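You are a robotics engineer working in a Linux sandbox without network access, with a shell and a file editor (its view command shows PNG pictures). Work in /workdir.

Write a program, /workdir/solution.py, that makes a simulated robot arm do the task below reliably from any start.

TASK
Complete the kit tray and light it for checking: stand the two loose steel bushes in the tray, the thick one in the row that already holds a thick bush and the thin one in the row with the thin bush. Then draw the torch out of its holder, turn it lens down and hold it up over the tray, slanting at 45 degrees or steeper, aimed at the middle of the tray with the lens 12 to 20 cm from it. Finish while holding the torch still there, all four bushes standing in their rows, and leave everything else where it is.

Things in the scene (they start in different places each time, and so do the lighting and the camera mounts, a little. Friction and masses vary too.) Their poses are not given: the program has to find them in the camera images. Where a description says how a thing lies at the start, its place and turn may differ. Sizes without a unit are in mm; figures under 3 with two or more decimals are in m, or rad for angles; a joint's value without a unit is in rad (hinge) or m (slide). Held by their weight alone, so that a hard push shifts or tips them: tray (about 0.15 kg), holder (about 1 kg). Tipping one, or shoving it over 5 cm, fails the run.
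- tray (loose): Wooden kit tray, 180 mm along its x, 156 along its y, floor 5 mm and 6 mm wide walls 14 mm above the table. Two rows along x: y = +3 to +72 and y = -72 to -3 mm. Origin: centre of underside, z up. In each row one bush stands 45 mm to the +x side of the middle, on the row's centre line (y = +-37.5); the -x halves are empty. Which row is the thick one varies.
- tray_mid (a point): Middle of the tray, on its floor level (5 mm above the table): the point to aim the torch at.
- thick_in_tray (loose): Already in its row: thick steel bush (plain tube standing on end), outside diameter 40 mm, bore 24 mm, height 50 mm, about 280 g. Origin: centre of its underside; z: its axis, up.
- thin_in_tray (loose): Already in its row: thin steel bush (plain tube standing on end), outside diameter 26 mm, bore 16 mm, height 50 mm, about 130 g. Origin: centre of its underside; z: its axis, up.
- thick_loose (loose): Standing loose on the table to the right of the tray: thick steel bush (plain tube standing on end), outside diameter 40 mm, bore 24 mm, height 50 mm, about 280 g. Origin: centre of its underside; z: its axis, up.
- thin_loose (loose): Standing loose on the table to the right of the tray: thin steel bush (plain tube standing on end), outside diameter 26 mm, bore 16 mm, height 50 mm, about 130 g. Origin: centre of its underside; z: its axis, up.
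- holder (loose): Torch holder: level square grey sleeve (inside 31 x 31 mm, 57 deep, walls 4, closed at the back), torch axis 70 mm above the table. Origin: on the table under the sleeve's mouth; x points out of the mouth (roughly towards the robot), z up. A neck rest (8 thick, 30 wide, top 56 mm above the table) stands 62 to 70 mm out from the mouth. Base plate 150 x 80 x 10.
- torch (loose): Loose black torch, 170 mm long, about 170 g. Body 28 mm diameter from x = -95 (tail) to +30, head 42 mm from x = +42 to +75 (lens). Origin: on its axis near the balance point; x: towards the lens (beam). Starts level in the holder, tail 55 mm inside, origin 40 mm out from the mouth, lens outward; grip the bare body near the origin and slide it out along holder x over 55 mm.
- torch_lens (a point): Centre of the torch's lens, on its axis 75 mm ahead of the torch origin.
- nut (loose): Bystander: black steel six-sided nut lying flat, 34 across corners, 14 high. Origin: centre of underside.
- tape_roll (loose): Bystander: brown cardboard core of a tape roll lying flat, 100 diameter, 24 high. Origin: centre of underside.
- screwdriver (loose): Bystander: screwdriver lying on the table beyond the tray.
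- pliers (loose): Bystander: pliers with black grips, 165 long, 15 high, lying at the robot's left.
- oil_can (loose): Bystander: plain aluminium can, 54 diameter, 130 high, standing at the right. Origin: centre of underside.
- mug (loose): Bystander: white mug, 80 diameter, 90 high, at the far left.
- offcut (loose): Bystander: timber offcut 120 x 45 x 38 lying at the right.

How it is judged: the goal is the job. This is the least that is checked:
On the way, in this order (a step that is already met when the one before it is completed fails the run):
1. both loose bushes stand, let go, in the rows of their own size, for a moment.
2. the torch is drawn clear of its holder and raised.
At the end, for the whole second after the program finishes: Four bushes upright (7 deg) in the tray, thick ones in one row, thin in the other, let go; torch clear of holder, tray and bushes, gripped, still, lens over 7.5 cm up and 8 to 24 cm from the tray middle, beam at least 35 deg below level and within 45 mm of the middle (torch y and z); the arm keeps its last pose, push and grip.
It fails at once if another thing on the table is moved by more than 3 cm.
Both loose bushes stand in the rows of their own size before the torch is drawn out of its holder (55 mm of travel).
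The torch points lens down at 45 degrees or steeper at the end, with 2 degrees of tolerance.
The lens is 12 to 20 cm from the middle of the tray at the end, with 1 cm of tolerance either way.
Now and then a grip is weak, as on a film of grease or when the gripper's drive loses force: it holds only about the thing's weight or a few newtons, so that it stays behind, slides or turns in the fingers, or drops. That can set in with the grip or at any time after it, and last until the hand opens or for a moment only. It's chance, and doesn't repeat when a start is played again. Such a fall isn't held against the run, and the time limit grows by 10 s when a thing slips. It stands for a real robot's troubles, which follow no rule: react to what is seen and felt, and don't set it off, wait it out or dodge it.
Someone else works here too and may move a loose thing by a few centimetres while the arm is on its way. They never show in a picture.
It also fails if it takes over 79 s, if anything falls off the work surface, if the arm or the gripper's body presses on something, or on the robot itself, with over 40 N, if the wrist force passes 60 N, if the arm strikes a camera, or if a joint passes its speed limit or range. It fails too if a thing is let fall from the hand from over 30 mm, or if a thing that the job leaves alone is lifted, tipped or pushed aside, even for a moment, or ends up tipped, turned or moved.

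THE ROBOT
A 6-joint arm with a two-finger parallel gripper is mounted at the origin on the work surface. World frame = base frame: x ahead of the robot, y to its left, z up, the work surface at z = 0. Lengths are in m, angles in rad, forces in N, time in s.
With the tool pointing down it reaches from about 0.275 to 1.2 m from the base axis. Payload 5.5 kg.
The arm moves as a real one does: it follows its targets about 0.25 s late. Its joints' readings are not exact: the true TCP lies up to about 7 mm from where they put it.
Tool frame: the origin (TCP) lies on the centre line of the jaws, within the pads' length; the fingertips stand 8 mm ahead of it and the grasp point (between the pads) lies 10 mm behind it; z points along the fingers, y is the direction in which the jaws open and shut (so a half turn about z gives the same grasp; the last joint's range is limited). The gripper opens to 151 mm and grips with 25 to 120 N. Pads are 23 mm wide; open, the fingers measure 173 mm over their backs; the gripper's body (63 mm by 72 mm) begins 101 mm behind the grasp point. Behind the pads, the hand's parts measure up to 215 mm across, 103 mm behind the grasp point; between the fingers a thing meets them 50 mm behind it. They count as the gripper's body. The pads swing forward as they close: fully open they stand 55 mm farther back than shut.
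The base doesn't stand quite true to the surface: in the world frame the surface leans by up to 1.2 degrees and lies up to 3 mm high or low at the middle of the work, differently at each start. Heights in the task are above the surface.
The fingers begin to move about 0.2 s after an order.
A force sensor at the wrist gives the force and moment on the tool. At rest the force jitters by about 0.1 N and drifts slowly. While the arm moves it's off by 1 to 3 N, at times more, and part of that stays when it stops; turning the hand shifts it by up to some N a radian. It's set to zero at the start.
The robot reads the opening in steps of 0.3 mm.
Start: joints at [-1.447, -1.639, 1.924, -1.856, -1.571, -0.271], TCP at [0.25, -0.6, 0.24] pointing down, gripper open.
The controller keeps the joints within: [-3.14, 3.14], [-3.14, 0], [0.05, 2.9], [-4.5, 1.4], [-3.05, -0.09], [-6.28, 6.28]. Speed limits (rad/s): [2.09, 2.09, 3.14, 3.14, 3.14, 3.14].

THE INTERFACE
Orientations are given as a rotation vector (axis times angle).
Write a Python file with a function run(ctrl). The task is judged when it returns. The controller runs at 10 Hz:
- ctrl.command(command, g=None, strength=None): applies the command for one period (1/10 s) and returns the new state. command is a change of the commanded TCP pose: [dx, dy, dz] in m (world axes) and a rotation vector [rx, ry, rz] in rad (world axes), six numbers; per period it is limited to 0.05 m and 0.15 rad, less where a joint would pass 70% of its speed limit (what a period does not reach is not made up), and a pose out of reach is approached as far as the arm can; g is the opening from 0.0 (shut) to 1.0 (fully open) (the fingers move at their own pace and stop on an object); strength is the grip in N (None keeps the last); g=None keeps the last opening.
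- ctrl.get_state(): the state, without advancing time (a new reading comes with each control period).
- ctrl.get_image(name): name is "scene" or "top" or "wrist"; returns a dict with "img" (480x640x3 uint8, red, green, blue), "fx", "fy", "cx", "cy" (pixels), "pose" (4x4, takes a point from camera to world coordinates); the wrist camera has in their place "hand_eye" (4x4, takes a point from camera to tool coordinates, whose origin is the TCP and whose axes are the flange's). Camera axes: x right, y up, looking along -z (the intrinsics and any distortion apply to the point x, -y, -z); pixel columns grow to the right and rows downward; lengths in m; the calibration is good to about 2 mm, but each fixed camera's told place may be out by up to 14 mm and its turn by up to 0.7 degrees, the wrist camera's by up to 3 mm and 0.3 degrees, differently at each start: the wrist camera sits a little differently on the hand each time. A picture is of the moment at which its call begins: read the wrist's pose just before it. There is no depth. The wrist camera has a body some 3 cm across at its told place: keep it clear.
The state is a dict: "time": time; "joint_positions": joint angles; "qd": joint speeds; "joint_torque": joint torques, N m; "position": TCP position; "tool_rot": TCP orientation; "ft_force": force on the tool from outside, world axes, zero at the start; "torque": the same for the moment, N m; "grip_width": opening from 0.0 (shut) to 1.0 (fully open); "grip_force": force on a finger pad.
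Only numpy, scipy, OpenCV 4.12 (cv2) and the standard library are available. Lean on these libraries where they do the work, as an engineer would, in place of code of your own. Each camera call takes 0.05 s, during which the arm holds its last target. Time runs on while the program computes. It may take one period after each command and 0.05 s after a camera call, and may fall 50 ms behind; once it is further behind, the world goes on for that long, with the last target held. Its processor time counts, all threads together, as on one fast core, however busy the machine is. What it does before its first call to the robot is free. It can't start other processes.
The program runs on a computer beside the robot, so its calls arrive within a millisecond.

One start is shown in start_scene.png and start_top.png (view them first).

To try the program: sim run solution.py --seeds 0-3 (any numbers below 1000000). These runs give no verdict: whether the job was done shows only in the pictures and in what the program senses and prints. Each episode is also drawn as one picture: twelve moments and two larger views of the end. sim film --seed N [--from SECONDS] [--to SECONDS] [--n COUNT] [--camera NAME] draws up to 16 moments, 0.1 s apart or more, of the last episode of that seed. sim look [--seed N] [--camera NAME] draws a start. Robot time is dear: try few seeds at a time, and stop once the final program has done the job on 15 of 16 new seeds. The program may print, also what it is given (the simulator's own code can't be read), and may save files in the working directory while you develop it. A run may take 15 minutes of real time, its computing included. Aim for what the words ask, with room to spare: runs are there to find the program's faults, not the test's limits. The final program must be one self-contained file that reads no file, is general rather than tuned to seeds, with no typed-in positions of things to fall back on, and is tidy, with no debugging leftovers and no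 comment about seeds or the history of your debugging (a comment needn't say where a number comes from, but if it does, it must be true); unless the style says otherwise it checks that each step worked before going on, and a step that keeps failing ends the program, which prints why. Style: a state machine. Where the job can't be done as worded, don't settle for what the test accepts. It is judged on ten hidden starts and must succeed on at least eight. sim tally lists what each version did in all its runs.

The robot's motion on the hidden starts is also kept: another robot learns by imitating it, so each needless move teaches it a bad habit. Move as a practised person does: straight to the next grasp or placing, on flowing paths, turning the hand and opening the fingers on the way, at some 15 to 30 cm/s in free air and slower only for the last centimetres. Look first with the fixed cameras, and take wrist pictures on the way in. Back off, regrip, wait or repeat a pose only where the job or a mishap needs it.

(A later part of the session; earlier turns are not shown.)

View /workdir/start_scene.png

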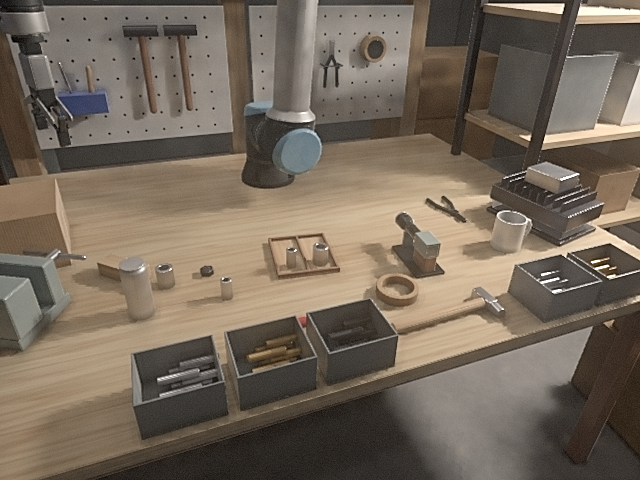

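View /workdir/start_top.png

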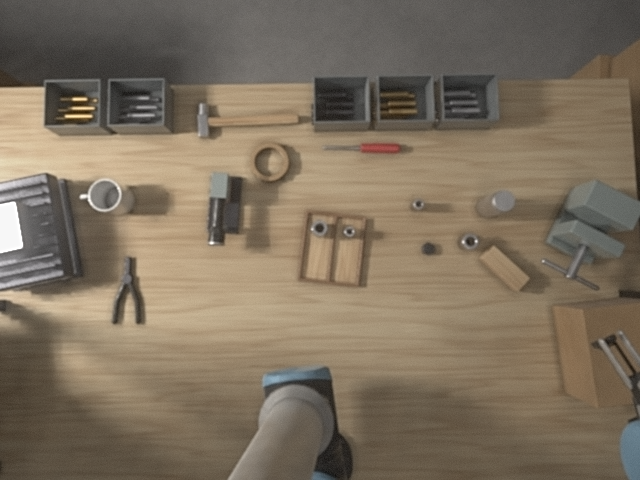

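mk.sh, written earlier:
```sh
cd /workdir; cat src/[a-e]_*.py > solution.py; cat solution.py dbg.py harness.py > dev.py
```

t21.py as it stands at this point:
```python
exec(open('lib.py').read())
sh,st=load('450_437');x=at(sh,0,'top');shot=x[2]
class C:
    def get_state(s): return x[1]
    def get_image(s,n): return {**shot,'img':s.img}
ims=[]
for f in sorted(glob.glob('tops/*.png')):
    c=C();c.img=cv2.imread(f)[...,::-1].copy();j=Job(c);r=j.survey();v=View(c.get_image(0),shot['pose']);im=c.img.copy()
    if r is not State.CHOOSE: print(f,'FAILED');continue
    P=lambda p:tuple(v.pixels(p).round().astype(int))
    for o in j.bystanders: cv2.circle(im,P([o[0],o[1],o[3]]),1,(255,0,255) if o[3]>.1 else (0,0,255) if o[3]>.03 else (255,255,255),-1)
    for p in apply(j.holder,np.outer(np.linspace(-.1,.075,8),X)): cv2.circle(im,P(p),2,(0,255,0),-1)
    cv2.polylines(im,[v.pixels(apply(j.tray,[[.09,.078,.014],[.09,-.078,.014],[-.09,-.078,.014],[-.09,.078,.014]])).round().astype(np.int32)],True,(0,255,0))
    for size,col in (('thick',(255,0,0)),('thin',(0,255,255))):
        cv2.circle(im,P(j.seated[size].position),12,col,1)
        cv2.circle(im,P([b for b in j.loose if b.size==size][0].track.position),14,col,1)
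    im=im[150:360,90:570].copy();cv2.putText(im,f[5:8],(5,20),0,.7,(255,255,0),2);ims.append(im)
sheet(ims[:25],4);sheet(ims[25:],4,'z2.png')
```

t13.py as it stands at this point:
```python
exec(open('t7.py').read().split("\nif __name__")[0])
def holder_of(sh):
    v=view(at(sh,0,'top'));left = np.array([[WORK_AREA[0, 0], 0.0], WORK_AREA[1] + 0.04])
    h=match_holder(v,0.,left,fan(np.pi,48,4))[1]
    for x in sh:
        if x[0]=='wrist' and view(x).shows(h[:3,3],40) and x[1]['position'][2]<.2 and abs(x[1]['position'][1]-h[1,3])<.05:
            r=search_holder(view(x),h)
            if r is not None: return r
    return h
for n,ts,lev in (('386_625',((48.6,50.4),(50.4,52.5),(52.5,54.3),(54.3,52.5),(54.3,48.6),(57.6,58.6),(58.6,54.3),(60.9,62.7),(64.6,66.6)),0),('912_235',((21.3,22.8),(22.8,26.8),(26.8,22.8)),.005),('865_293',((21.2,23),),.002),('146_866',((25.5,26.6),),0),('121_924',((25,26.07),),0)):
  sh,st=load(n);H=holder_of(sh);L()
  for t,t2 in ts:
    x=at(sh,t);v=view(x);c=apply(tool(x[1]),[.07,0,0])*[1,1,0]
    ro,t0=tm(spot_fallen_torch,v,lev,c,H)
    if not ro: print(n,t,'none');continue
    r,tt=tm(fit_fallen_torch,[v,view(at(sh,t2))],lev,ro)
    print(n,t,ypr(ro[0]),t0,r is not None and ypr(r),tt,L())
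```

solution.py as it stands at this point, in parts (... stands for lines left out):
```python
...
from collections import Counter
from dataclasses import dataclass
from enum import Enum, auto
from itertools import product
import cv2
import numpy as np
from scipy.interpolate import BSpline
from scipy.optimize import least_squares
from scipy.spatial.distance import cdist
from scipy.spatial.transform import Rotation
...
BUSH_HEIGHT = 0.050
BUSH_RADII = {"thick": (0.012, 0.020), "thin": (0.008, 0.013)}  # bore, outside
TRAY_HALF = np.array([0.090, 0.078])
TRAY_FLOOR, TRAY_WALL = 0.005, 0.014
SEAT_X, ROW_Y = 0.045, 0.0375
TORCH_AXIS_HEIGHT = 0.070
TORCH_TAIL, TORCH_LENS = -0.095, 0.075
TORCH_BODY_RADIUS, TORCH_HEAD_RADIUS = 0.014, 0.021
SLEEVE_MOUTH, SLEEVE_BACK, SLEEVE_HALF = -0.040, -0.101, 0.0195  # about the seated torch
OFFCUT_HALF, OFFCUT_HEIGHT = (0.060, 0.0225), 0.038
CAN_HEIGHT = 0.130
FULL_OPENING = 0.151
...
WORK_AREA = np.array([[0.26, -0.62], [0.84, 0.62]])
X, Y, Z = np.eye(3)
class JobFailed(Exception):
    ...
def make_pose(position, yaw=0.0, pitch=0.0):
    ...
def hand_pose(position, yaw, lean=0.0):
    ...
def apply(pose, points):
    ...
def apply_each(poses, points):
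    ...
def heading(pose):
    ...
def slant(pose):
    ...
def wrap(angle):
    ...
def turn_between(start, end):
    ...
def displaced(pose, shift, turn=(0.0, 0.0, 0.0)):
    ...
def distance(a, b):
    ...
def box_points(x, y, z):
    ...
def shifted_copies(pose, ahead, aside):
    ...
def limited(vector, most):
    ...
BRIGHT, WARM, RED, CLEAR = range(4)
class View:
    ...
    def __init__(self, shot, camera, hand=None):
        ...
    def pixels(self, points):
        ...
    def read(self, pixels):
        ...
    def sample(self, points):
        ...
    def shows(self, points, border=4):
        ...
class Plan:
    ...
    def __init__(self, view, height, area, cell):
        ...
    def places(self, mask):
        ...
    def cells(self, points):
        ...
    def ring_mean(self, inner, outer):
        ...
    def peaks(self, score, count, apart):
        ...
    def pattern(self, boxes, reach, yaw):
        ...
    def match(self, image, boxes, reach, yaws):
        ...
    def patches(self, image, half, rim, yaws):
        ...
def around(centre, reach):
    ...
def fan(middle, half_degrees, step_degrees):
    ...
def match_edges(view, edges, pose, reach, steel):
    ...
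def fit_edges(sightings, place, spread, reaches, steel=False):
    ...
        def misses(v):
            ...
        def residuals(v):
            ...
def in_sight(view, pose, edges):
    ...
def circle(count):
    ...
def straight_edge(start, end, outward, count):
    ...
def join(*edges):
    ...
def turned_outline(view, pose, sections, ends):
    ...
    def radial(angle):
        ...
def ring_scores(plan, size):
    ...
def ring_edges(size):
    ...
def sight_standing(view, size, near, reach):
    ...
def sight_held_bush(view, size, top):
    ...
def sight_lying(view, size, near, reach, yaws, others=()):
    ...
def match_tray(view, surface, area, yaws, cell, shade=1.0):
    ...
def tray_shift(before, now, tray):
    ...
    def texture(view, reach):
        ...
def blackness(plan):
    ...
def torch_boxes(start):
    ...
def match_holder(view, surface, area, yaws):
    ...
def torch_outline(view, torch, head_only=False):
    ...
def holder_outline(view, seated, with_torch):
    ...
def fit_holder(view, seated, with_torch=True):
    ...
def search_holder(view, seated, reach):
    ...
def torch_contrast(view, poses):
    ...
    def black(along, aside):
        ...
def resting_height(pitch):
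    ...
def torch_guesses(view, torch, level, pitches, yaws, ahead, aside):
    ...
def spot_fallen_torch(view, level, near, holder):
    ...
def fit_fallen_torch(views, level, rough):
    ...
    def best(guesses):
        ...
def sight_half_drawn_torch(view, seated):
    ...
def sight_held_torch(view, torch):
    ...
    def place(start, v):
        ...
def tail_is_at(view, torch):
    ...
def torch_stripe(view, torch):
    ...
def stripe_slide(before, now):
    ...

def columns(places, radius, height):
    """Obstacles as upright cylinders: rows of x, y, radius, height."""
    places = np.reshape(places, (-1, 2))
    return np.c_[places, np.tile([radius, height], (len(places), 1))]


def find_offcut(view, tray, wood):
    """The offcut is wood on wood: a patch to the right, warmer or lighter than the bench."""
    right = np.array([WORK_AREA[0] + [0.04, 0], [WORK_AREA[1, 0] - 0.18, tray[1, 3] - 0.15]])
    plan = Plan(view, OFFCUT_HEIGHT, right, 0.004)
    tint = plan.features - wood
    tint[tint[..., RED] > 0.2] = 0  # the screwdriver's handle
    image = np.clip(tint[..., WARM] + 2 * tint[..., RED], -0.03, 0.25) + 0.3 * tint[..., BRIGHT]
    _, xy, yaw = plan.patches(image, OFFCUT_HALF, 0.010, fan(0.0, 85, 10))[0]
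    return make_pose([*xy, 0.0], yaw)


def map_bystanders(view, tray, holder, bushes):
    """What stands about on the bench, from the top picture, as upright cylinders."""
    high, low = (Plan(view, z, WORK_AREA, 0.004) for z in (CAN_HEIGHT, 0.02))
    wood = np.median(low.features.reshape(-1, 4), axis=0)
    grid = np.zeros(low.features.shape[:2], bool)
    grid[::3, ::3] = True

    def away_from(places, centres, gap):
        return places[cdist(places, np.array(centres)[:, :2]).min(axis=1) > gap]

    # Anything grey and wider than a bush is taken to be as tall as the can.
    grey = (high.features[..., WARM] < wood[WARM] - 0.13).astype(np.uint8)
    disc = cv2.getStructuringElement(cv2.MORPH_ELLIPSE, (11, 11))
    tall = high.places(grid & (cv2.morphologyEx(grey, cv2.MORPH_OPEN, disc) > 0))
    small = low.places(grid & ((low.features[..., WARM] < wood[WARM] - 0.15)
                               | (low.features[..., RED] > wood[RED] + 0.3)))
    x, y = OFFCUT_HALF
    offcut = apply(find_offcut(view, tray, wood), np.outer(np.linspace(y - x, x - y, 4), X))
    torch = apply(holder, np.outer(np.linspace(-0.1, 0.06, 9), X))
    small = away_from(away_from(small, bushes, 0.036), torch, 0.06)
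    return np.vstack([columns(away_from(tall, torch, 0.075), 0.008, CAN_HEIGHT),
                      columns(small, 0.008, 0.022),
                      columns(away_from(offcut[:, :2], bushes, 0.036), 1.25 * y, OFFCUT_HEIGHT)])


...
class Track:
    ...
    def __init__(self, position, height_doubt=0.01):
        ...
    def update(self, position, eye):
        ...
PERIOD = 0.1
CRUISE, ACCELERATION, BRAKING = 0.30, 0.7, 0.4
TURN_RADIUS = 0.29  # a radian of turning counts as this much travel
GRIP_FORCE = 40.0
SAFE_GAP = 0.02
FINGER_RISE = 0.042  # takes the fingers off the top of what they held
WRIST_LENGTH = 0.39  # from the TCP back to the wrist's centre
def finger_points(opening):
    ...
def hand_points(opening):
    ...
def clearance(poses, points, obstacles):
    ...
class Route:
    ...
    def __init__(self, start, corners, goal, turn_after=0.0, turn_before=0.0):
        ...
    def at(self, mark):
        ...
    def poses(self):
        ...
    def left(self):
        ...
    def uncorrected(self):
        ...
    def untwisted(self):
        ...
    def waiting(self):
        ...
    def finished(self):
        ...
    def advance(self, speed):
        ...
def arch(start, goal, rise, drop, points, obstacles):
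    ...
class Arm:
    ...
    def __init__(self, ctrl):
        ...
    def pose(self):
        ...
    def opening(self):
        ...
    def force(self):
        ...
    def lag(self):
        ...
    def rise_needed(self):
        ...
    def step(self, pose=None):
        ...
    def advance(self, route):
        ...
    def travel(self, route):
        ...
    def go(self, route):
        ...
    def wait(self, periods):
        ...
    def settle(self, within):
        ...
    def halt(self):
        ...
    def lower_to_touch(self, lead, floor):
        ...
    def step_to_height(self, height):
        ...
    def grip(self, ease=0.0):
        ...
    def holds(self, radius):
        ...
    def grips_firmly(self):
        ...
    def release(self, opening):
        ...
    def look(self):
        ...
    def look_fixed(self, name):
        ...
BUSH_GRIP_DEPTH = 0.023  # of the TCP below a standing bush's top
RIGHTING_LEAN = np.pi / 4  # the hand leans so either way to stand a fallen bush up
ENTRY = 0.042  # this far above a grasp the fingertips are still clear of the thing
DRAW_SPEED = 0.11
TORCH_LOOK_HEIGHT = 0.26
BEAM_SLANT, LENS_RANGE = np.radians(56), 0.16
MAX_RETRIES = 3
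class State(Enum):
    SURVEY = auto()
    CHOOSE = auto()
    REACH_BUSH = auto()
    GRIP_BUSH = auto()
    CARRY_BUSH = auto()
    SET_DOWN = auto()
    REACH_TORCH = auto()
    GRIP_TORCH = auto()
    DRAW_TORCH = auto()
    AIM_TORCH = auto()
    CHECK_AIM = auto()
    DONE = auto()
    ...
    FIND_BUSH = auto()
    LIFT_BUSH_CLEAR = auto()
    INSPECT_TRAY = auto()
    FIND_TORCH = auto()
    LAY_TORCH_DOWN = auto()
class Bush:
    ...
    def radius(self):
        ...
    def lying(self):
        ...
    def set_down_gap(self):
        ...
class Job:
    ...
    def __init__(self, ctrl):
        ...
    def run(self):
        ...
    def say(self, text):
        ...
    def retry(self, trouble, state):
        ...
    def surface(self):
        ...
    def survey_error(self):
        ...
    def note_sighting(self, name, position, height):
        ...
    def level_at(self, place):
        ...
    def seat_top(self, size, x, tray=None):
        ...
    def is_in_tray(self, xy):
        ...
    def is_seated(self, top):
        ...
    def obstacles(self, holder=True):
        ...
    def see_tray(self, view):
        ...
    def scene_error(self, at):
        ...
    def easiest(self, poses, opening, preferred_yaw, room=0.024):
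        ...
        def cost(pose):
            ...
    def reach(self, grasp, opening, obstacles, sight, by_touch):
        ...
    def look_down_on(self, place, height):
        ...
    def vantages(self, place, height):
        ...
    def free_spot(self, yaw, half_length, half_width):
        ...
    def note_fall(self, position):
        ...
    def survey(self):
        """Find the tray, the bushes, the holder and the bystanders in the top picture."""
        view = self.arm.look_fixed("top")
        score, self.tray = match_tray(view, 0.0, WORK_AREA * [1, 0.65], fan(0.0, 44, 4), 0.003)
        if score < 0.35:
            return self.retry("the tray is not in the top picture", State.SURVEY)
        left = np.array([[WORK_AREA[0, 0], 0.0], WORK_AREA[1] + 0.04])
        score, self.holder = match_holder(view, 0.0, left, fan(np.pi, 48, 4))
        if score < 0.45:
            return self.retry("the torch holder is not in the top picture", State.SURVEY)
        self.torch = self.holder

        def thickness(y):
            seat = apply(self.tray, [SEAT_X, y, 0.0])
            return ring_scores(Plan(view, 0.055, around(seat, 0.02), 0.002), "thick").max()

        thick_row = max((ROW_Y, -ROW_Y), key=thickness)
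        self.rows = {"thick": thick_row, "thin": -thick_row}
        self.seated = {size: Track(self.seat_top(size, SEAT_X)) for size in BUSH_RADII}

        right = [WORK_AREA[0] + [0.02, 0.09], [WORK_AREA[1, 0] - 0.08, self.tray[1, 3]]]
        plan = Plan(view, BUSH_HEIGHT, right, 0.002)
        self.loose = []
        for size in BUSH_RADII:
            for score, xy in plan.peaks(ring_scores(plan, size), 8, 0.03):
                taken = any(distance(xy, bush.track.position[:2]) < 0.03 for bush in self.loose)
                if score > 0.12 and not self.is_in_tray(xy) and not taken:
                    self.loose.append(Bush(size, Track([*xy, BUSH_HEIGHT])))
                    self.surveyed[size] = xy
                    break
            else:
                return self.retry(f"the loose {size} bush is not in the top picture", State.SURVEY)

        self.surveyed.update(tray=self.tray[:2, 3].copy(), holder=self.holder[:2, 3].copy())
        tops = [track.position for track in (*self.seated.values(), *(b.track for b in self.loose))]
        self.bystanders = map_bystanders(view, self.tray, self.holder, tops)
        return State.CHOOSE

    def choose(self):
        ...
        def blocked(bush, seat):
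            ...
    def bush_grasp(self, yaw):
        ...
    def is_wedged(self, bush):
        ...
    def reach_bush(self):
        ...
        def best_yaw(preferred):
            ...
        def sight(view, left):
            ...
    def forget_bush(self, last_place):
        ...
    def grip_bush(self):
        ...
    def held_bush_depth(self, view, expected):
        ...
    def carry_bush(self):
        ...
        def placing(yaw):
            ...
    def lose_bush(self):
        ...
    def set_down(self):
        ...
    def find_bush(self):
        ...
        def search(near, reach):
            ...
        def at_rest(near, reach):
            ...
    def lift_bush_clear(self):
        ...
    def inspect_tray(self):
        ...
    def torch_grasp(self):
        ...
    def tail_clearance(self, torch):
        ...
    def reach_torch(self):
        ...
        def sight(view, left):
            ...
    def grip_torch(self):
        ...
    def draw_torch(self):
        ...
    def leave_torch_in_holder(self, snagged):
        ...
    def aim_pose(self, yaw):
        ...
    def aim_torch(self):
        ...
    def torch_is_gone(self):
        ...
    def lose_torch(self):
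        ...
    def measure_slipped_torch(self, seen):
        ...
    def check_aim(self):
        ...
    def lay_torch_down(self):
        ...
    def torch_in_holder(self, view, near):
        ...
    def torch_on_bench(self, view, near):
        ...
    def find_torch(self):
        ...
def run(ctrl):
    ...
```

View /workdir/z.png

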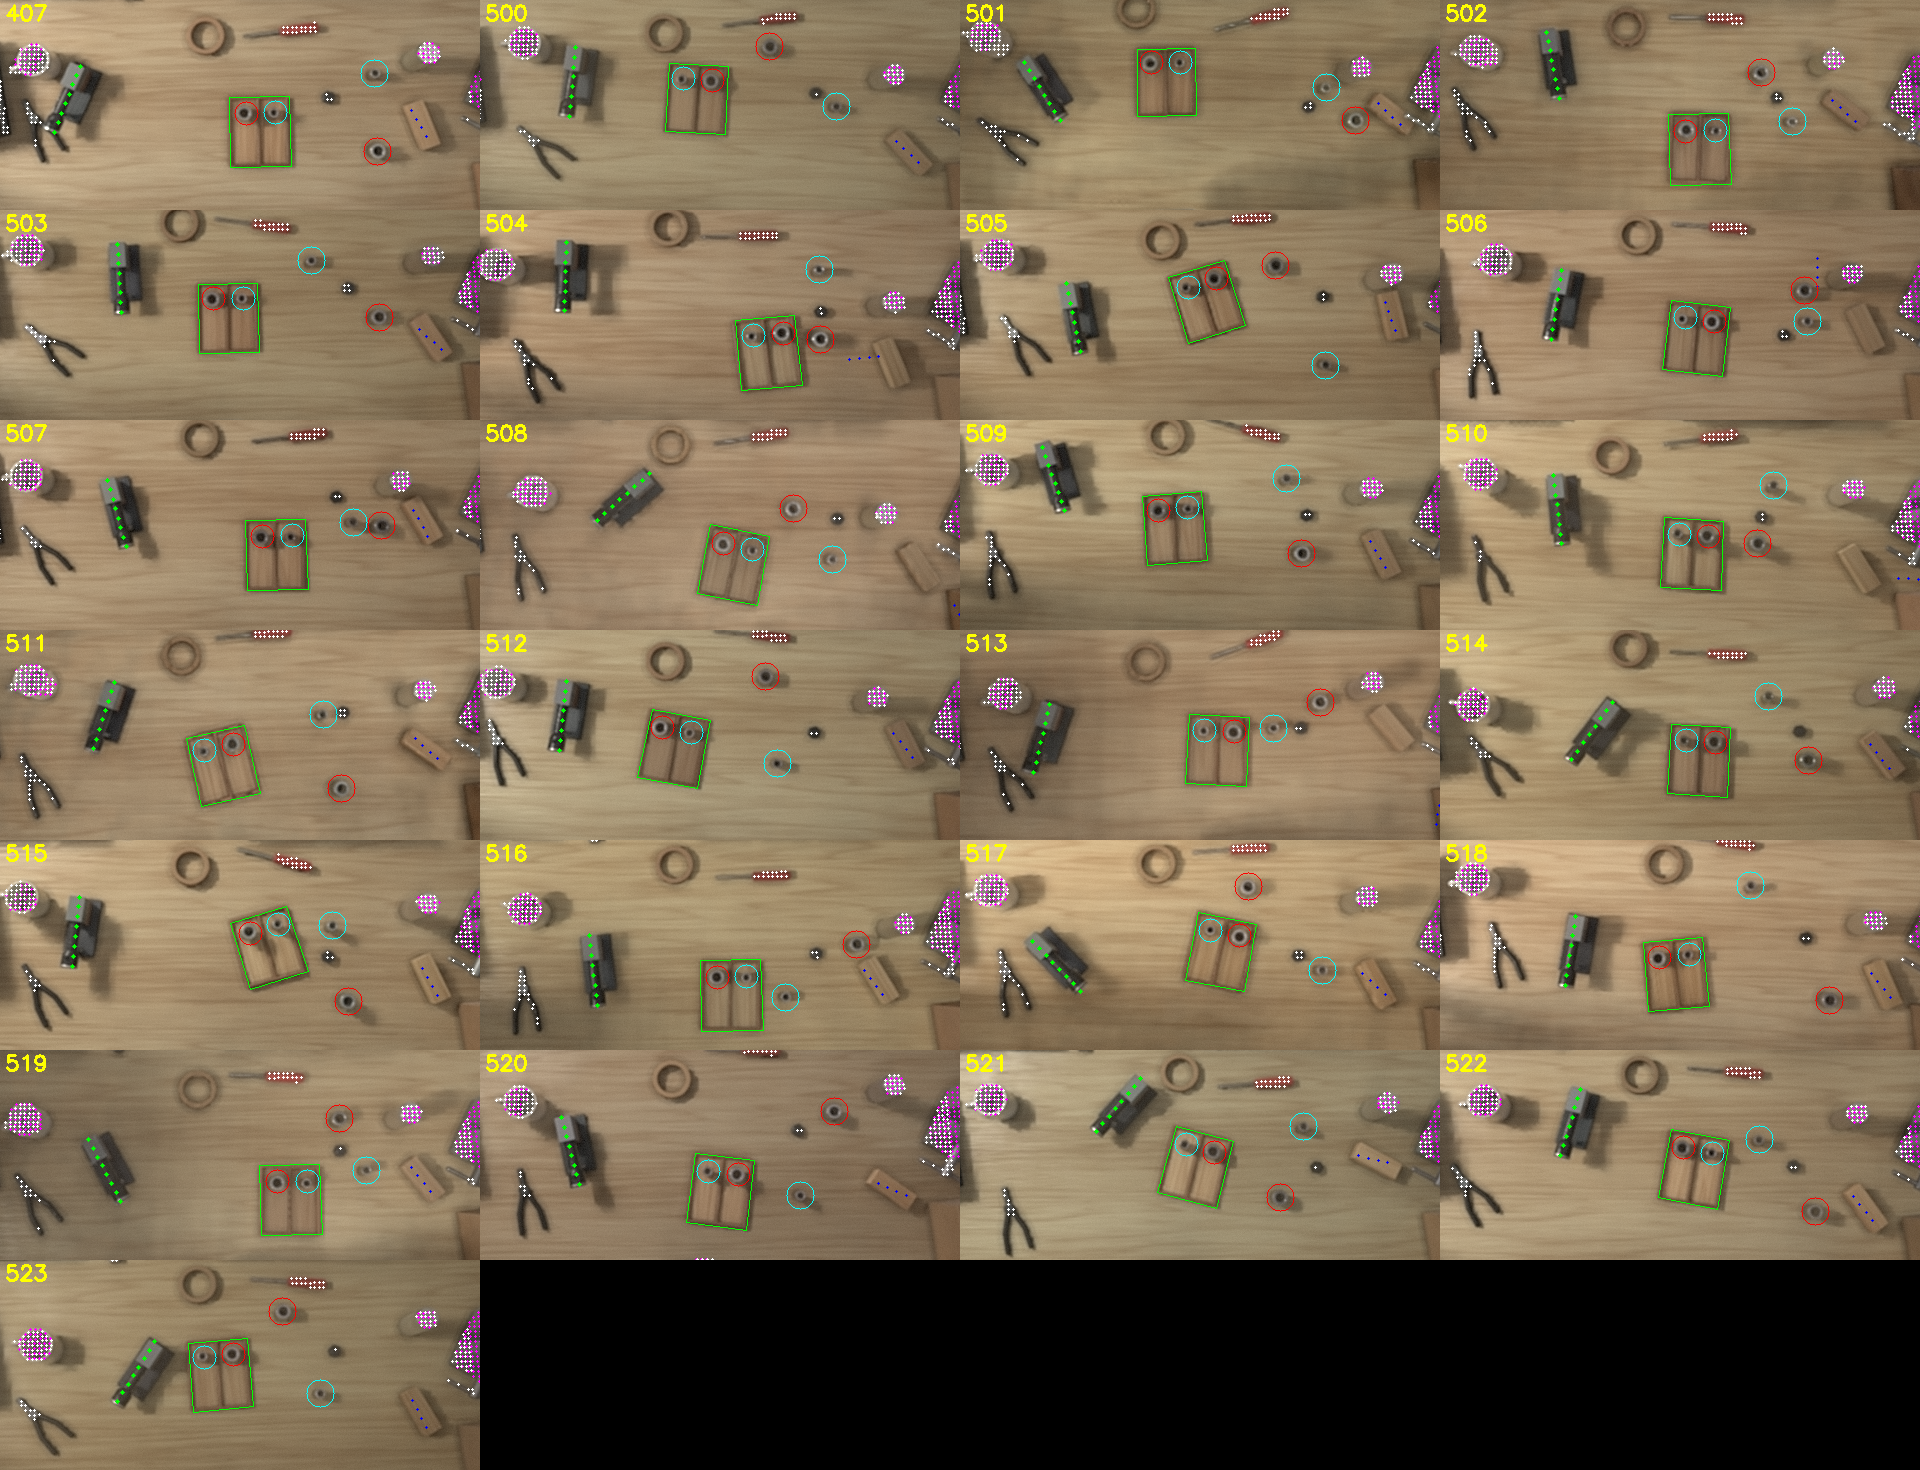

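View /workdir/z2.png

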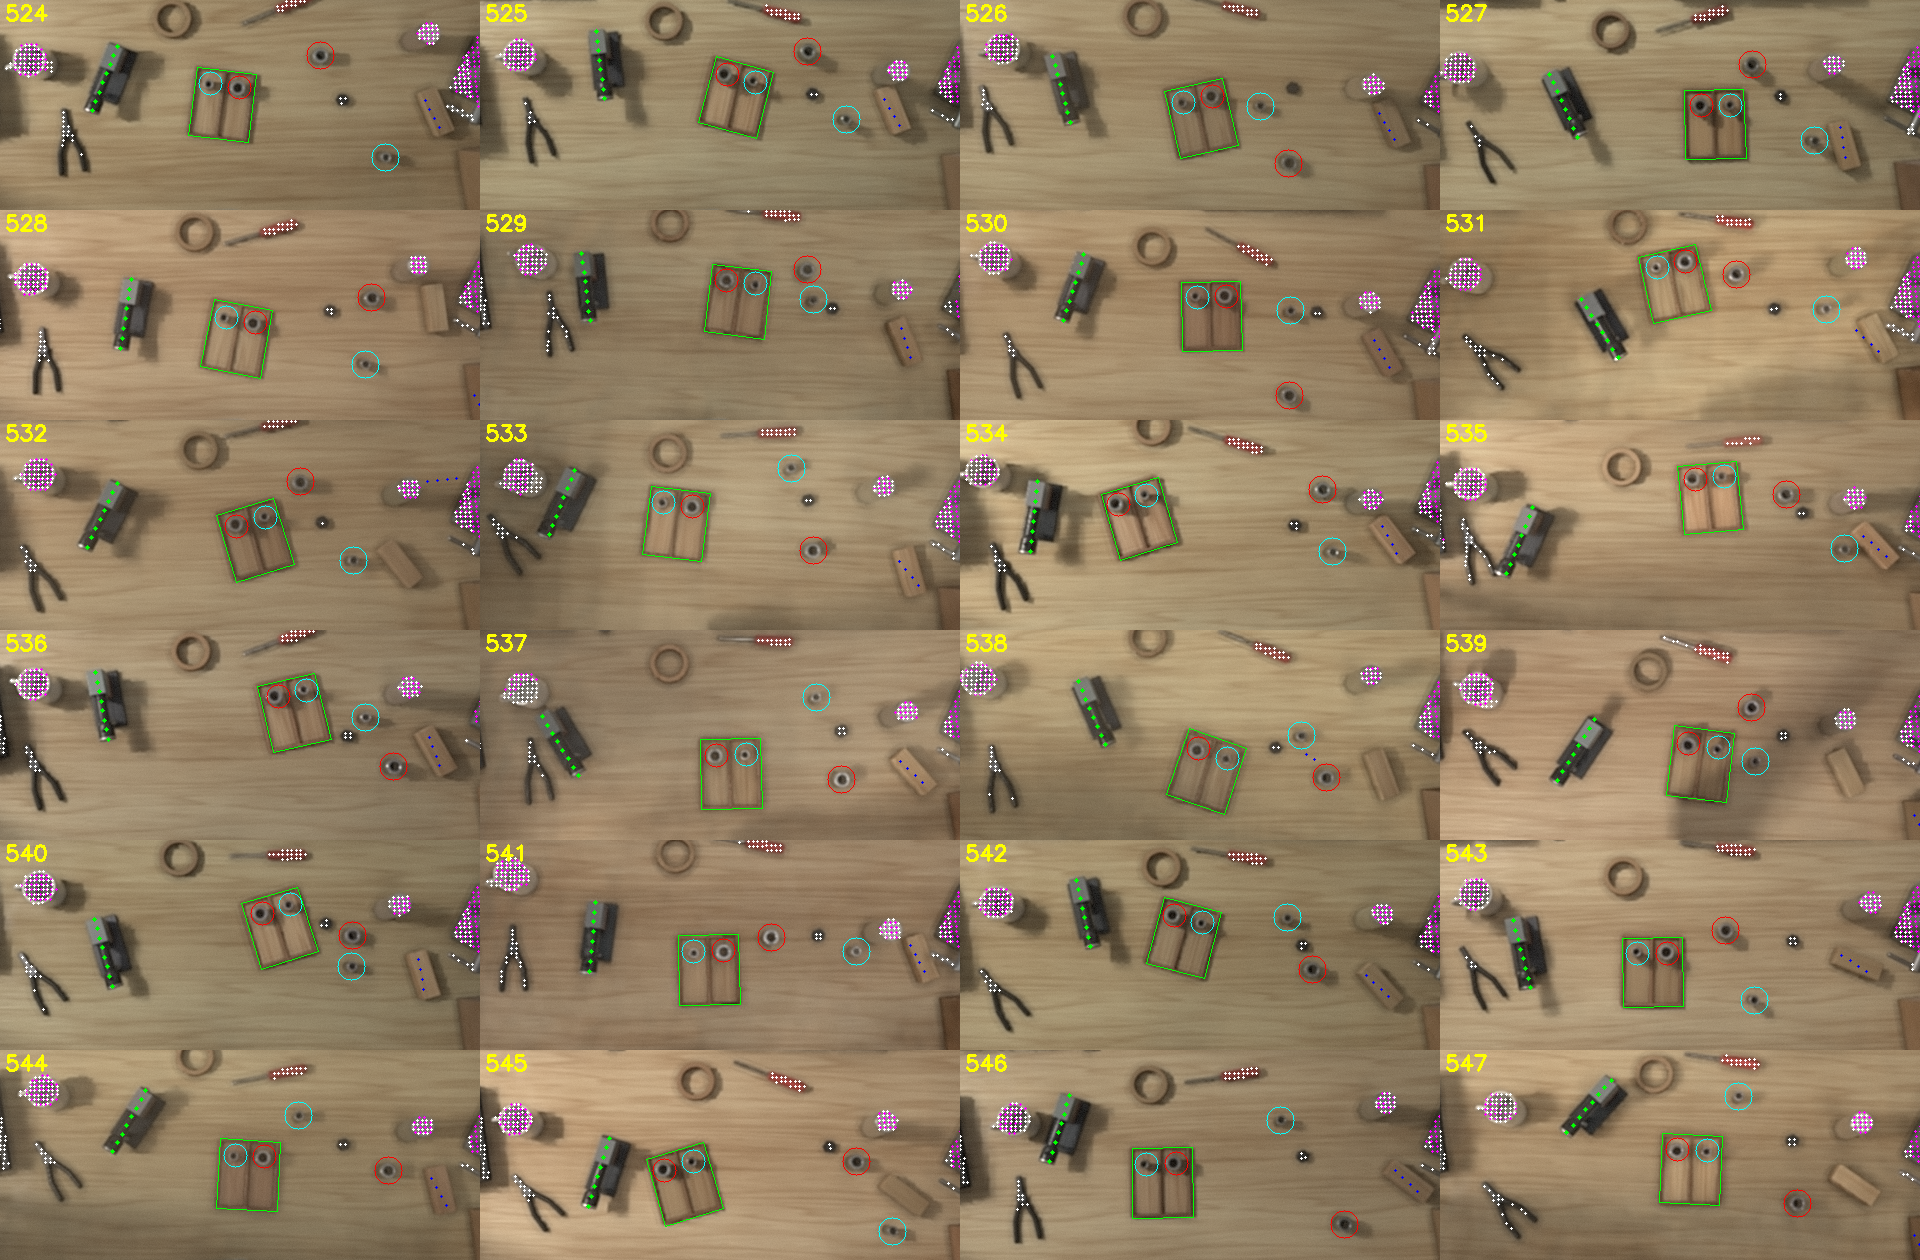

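```bash
cd /workdir && cat > t22.py <<'E'
exec(open('lib.py').read())
sh,st=load('450_437');x=at(sh,0,'top');shot=x[2]
def find_offcut(view, tray):
    right = np.array([WORK_AREA[0] + [0.04, 0], [WORK_AREA[1, 0] - 0.18, tray[1, 3] - 0.15]])
    plan = Plan(view, OFFCUT_HEIGHT, right, 0.003)
    image = plan.features[..., :CLEAR] * np.float32([1, 2, 4])
    slopes = np.stack([cv2.Sobel(image, -1, *order) / 8 for order in ((1, 0), (0, 1))], axis=-1)
    x, y = OFFCUT_HALF
    results = []
    for yaw in fan(0.0, 87, 6):
        axes = make_pose(np.zeros(3), yaw)[:2, :2].astype(np.float32)
        along, across = np.moveaxis(np.linalg.norm(slopes @ axes, axis=2), -1, 0)
        sides = []
        for sign in (-1, 1):
            for edge, box in ((across - along, (-x, x, sign * y - 0.0015, sign * y + 0.0015)),
                              (along - across, (sign * x - 0.0015, sign * x + 0.0015, -y, y))):
                kernel = plan.pattern([(*box, 1.0)], 0.07, yaw)
                sides.append(cv2.filter2D(np.clip(edge, -0.02, CAP), -1, kernel / kernel.sum()))
        results.append((*plan.peaks(sum(sides) + 2*np.min(sides, axis=0), 1, 0)[0], yaw))
    s, xy, yaw = max(results, key=lambda r: r[0])
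    return s, make_pose([*xy, 0.0], yaw)
CAP=float(sys.argv[1])
ims=[]
for f in sorted(glob.glob('tops/*.png')):
    img=cv2.imread(f)[...,::-1].copy();v=View({**shot,'img':img},shot['pose'])
    _,tray=match_tray(v,0.0,WORK_AREA*[1,.65],fan(0.,44,4),.003)
    t=time.time();s,o=find_offcut(v,tray);t=time.time()-t
    cv2.polylines(img,[v.pixels(apply(o,[[.06,.0225,.038],[.06,-.0225,.038],[-.06,-.0225,.038],[-.06,.0225,.038]])).round().astype(np.int32)],True,(0,255,0))
    im=img[170:370,400:600].copy();cv2.putText(im,f[5:8]+' %.2f'%s,(5,20),0,.6,(255,255,0),2);ims.append(im)
print(t);sheet(ims,9)
E
python3 t22.py 0.04
```

View /workdir/z.png

```text
0.1784374713897705
```

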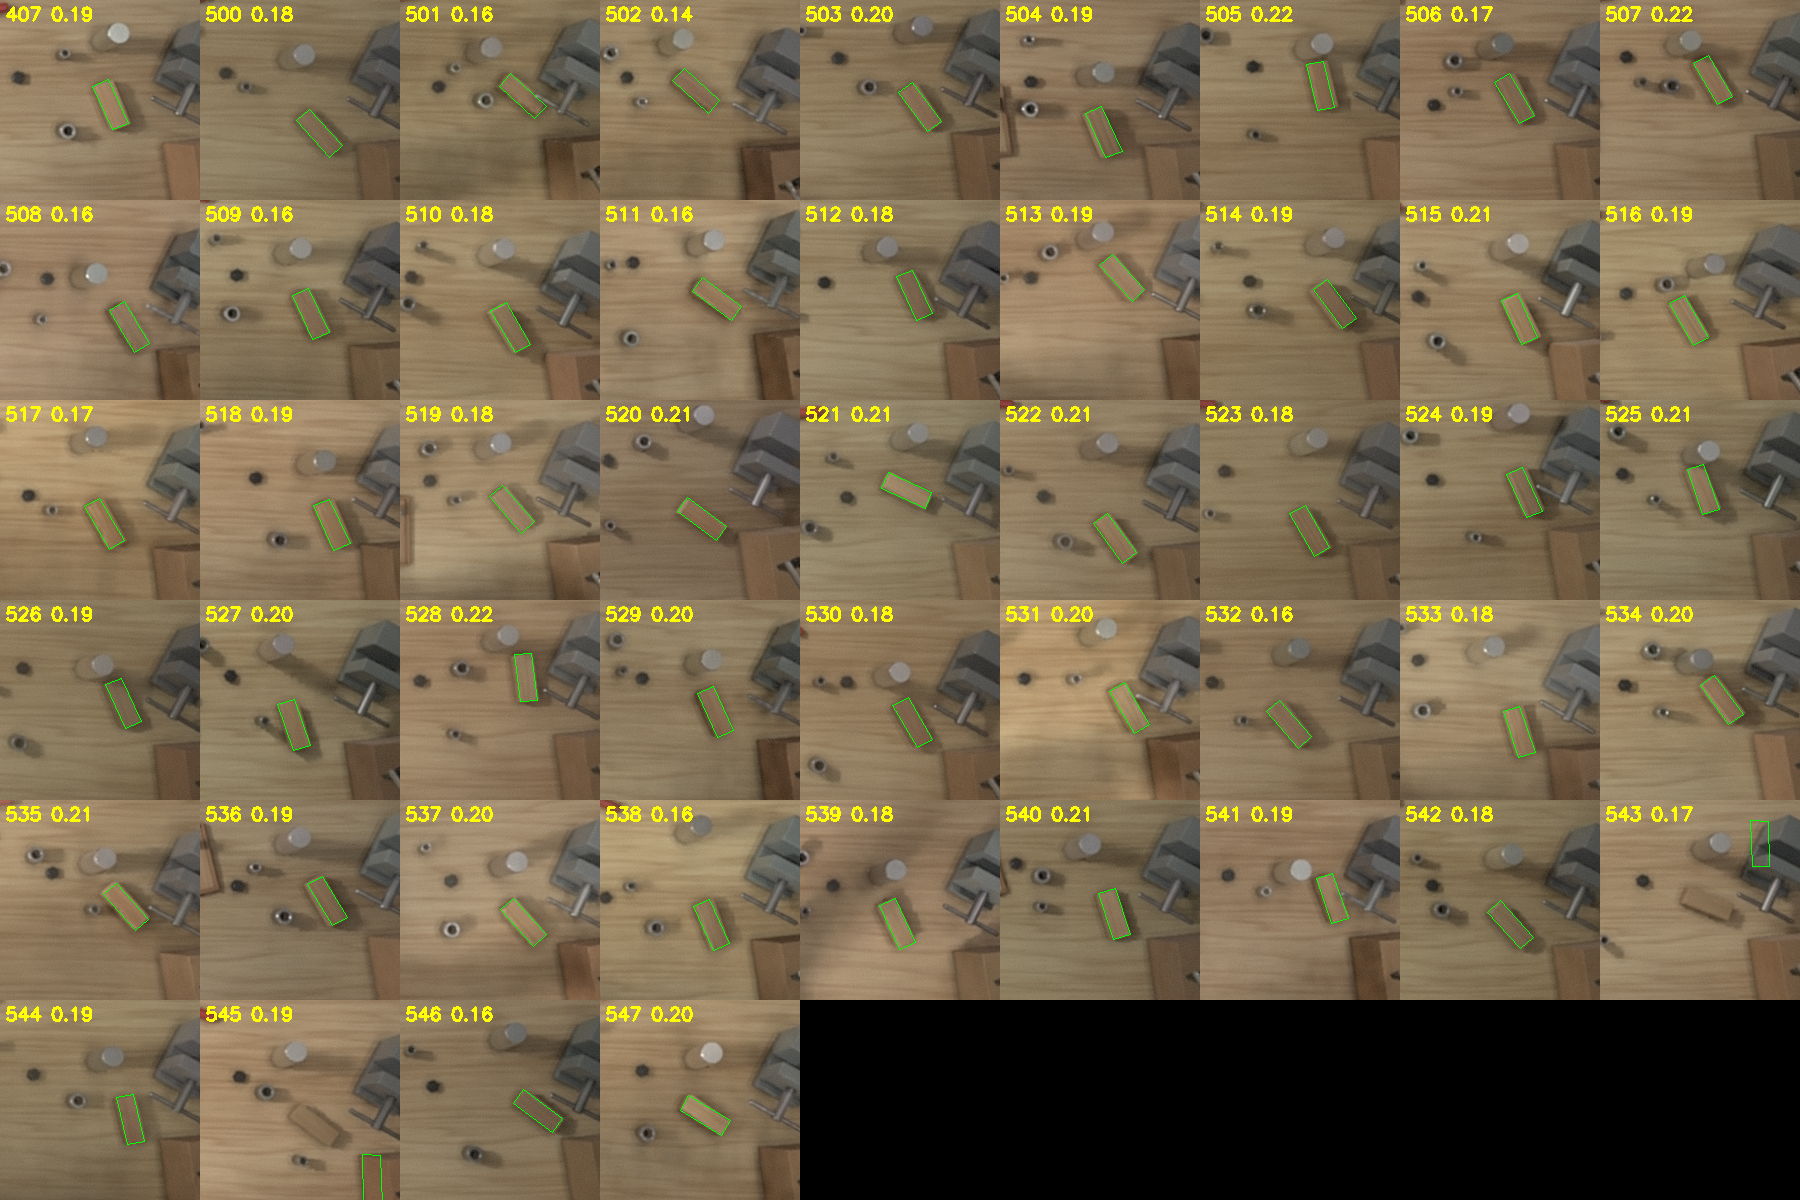

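```bash
cd /workdir && python3 - <<'E'
p='src/c_things.py';s=open(p).read()
old=s[s.index('def find_offcut'):s.index('def map_bystanders')]
new='''def find_offcut(view, tray):
    """The offcut, to the right of the tray, is wood on wood: it is known by its four edges."""
    right = [WORK_AREA[0] + 0.04, [WORK_AREA[1, 0] - 0.18, tray[1, 3] - 0.15]]
    plan = Plan(view, OFFCUT_HEIGHT, right, 0.003)
    image = plan.features[..., :CLEAR] * np.float32([1, 2, 4])
    slopes = np.stack([cv2.Sobel(image, -1, *order) / 8 for order in ((1, 0), (0, 1))], axis=-1)
    (x, y), line = OFFCUT_HALF, plan.cell / 2
    results = []
    for yaw in fan(0.0, 87, 6):
        axes = make_pose(np.zeros(3), yaw)[:2, :2].astype(np.float32)
        along, across = np.moveaxis(np.linalg.norm(slopes @ axes, axis=2), -1, 0)
        sides = []
        for sign in (-1, 1):
            for edge, box in ((across - along, (-x, x, sign * y - line, sign * y + line)),
                              (along - across, (sign * x - line, sign * x + line, -y, y))):
                kernel = plan.pattern([(*box, 1.0)], 0.07, yaw)
                sides.append(cv2.filter2D(np.clip(edge, -0.02, 0.04), -1, kernel / kernel.sum(),
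                                          borderType=cv2.BORDER_CONSTANT))
        results.append((*plan.peaks(sum(sides) + 2 * np.min(sides, axis=0), 1, 0)[0], yaw))
    _, xy, yaw = max(results, key=lambda result: result[0])
    return make_pose([*xy, 0.0], yaw)


'''
s=s.replace(old,new).replace('find_offcut(view, tray, wood)','find_offcut(view, tray)')
open(p,'w').write(s)
p='src/e_job.py';s=open(p).read()
s=s.replace("fan(np.pi, 48, 4)","fan(np.pi, 56, 4)")
open(p,'w').write(s)
s=open('t22.py').read()
s=s[:s.index('def find_offcut')]+s[s.index('ims=[]'):].replace('s,o=find_offcut','s=0;o=find_offcut')
open('t22.py','w').write(s)
E
sh mk.sh; awk 'length>100' solution.py; python3 t21.py; cp z2.png w.png; python3 t22.py; sed -i 's/search_holder(view(x),h)/search_holder(view(x),h,.065)/' t13.py; python3 t13.py | cut -c1-130
```

View /workdir/z.png

```text
0.15516114234924316
386_625 48.6 [ 571.7  160.1   30.  -153.     0. ] 40ms [ 574.6  162.2   19.  -151.9   -2.6] 373ms [0.61, 0.37, 0.26, 0.37, 0.41, 0
386_625 50.4 [ 573.8  165.5   30.  -153.     0. ] 41ms [ 574.3  162.    18.8 -152.1   -3.5] 368ms [0.78, 0.44, 0.49, 0.54, 0.52, 0
386_625 52.5 [ 570.5  160.7   30.  -153.     0. ] 39ms [ 574.3  162.1   18.4 -152.4   -2.8] 179ms [0.84, 0.42, 0.72, 0.44, 0.44, 0
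386_625 54.3 [535.7 230.2  30.  153.   -0. ] 40ms [ 574.2  162.1   18.4 -152.4   -2.7] 372ms [0.24, 0.19, 0.81, 0.46, 0.3, 0.24, 0
386_625 54.3 [535.7 230.2  30.  153.   -0. ] 43ms [ 574.1  162.    18.2 -152.2   -1.7] 348ms [0.23, 0.16, 0.66, 0.39, 0.21, 0.14, 
386_625 57.6 [374.   96.2  30.   99.   -0. ] 41ms False 327ms [0.02, 0.16, 0.04, 0.02, 0.02, 0.05, 0.02, 0.16, 0.04, 0.02, 0.04, 0
386_625 58.6 [ 568.9  159.4   30.  -153.     0. ] 40ms [ 574.4  162.    17.3 -152.1   -1. ] 253ms [0.58, 0.34, 0.54, 0.33, 0.43, 0
386_625 60.9 [ 846.8 -176.    30.    99.    -0. ] 41ms False 371ms [0.27, 0.28, 0.27, 0.28, 0.31, 0.26, 0.31, 0.26, 0.26, 0.25, 0.
386_625 64.6 [ 573.1  161.8   30.  -153.     0. ] 41ms [ 574.2  162.1   19.  -152.1   -3.8] 377ms [0.81, 0.43, 0.81, 0.41, 0.43, 0
912_235 21.3 [ 551.2   98.8   35.  -141.     0. ] 40ms [ 553.2   98.    25.  -140.1   -5.5] 345ms [0.61, 0.4, 0.61, 0.4, 0.25, 0.3
912_235 22.8 [573.3 114.   35.   39.   -0. ] 41ms [ 553.5   97.9   23.6 -140.4   -4.4] 356ms [0.43, 0.81, 0.43, 0.81, 0.48, 0.81, 
912_235 26.8 [566.4 120.3  35.   45.   -0. ] 40ms [ 553.6   97.9   23.5 -140.3   -4.2] 345ms [0.46, 0.81, 0.46, 0.81, 0.43, 0.81, 
865_293 21.2 [445.9 331.6  32.   27.   -0. ] 40ms [ 433.6  320.7   43.9 -154.3   19.6] 389ms [0.58, 0.83, 0.81, 0.57, 0.34, 0.54, 
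146_866 25.5 [411.1 390.5  30.  -15.    0. ] 39ms [394.6 392.3  44.7 164.5  19.8] 361ms [0.4, 0.67, 0.72, 0.56, 0.27, 0.74, 0.71, 
121_924 25 [ 482.2  243.6   30.  -153.     0. ] 39ms [ 486.6  242.8   17.9 -156.4   -2.7] 322ms [0.76, 0.52, 0.76, 0.52, 0.75, 0.4
```

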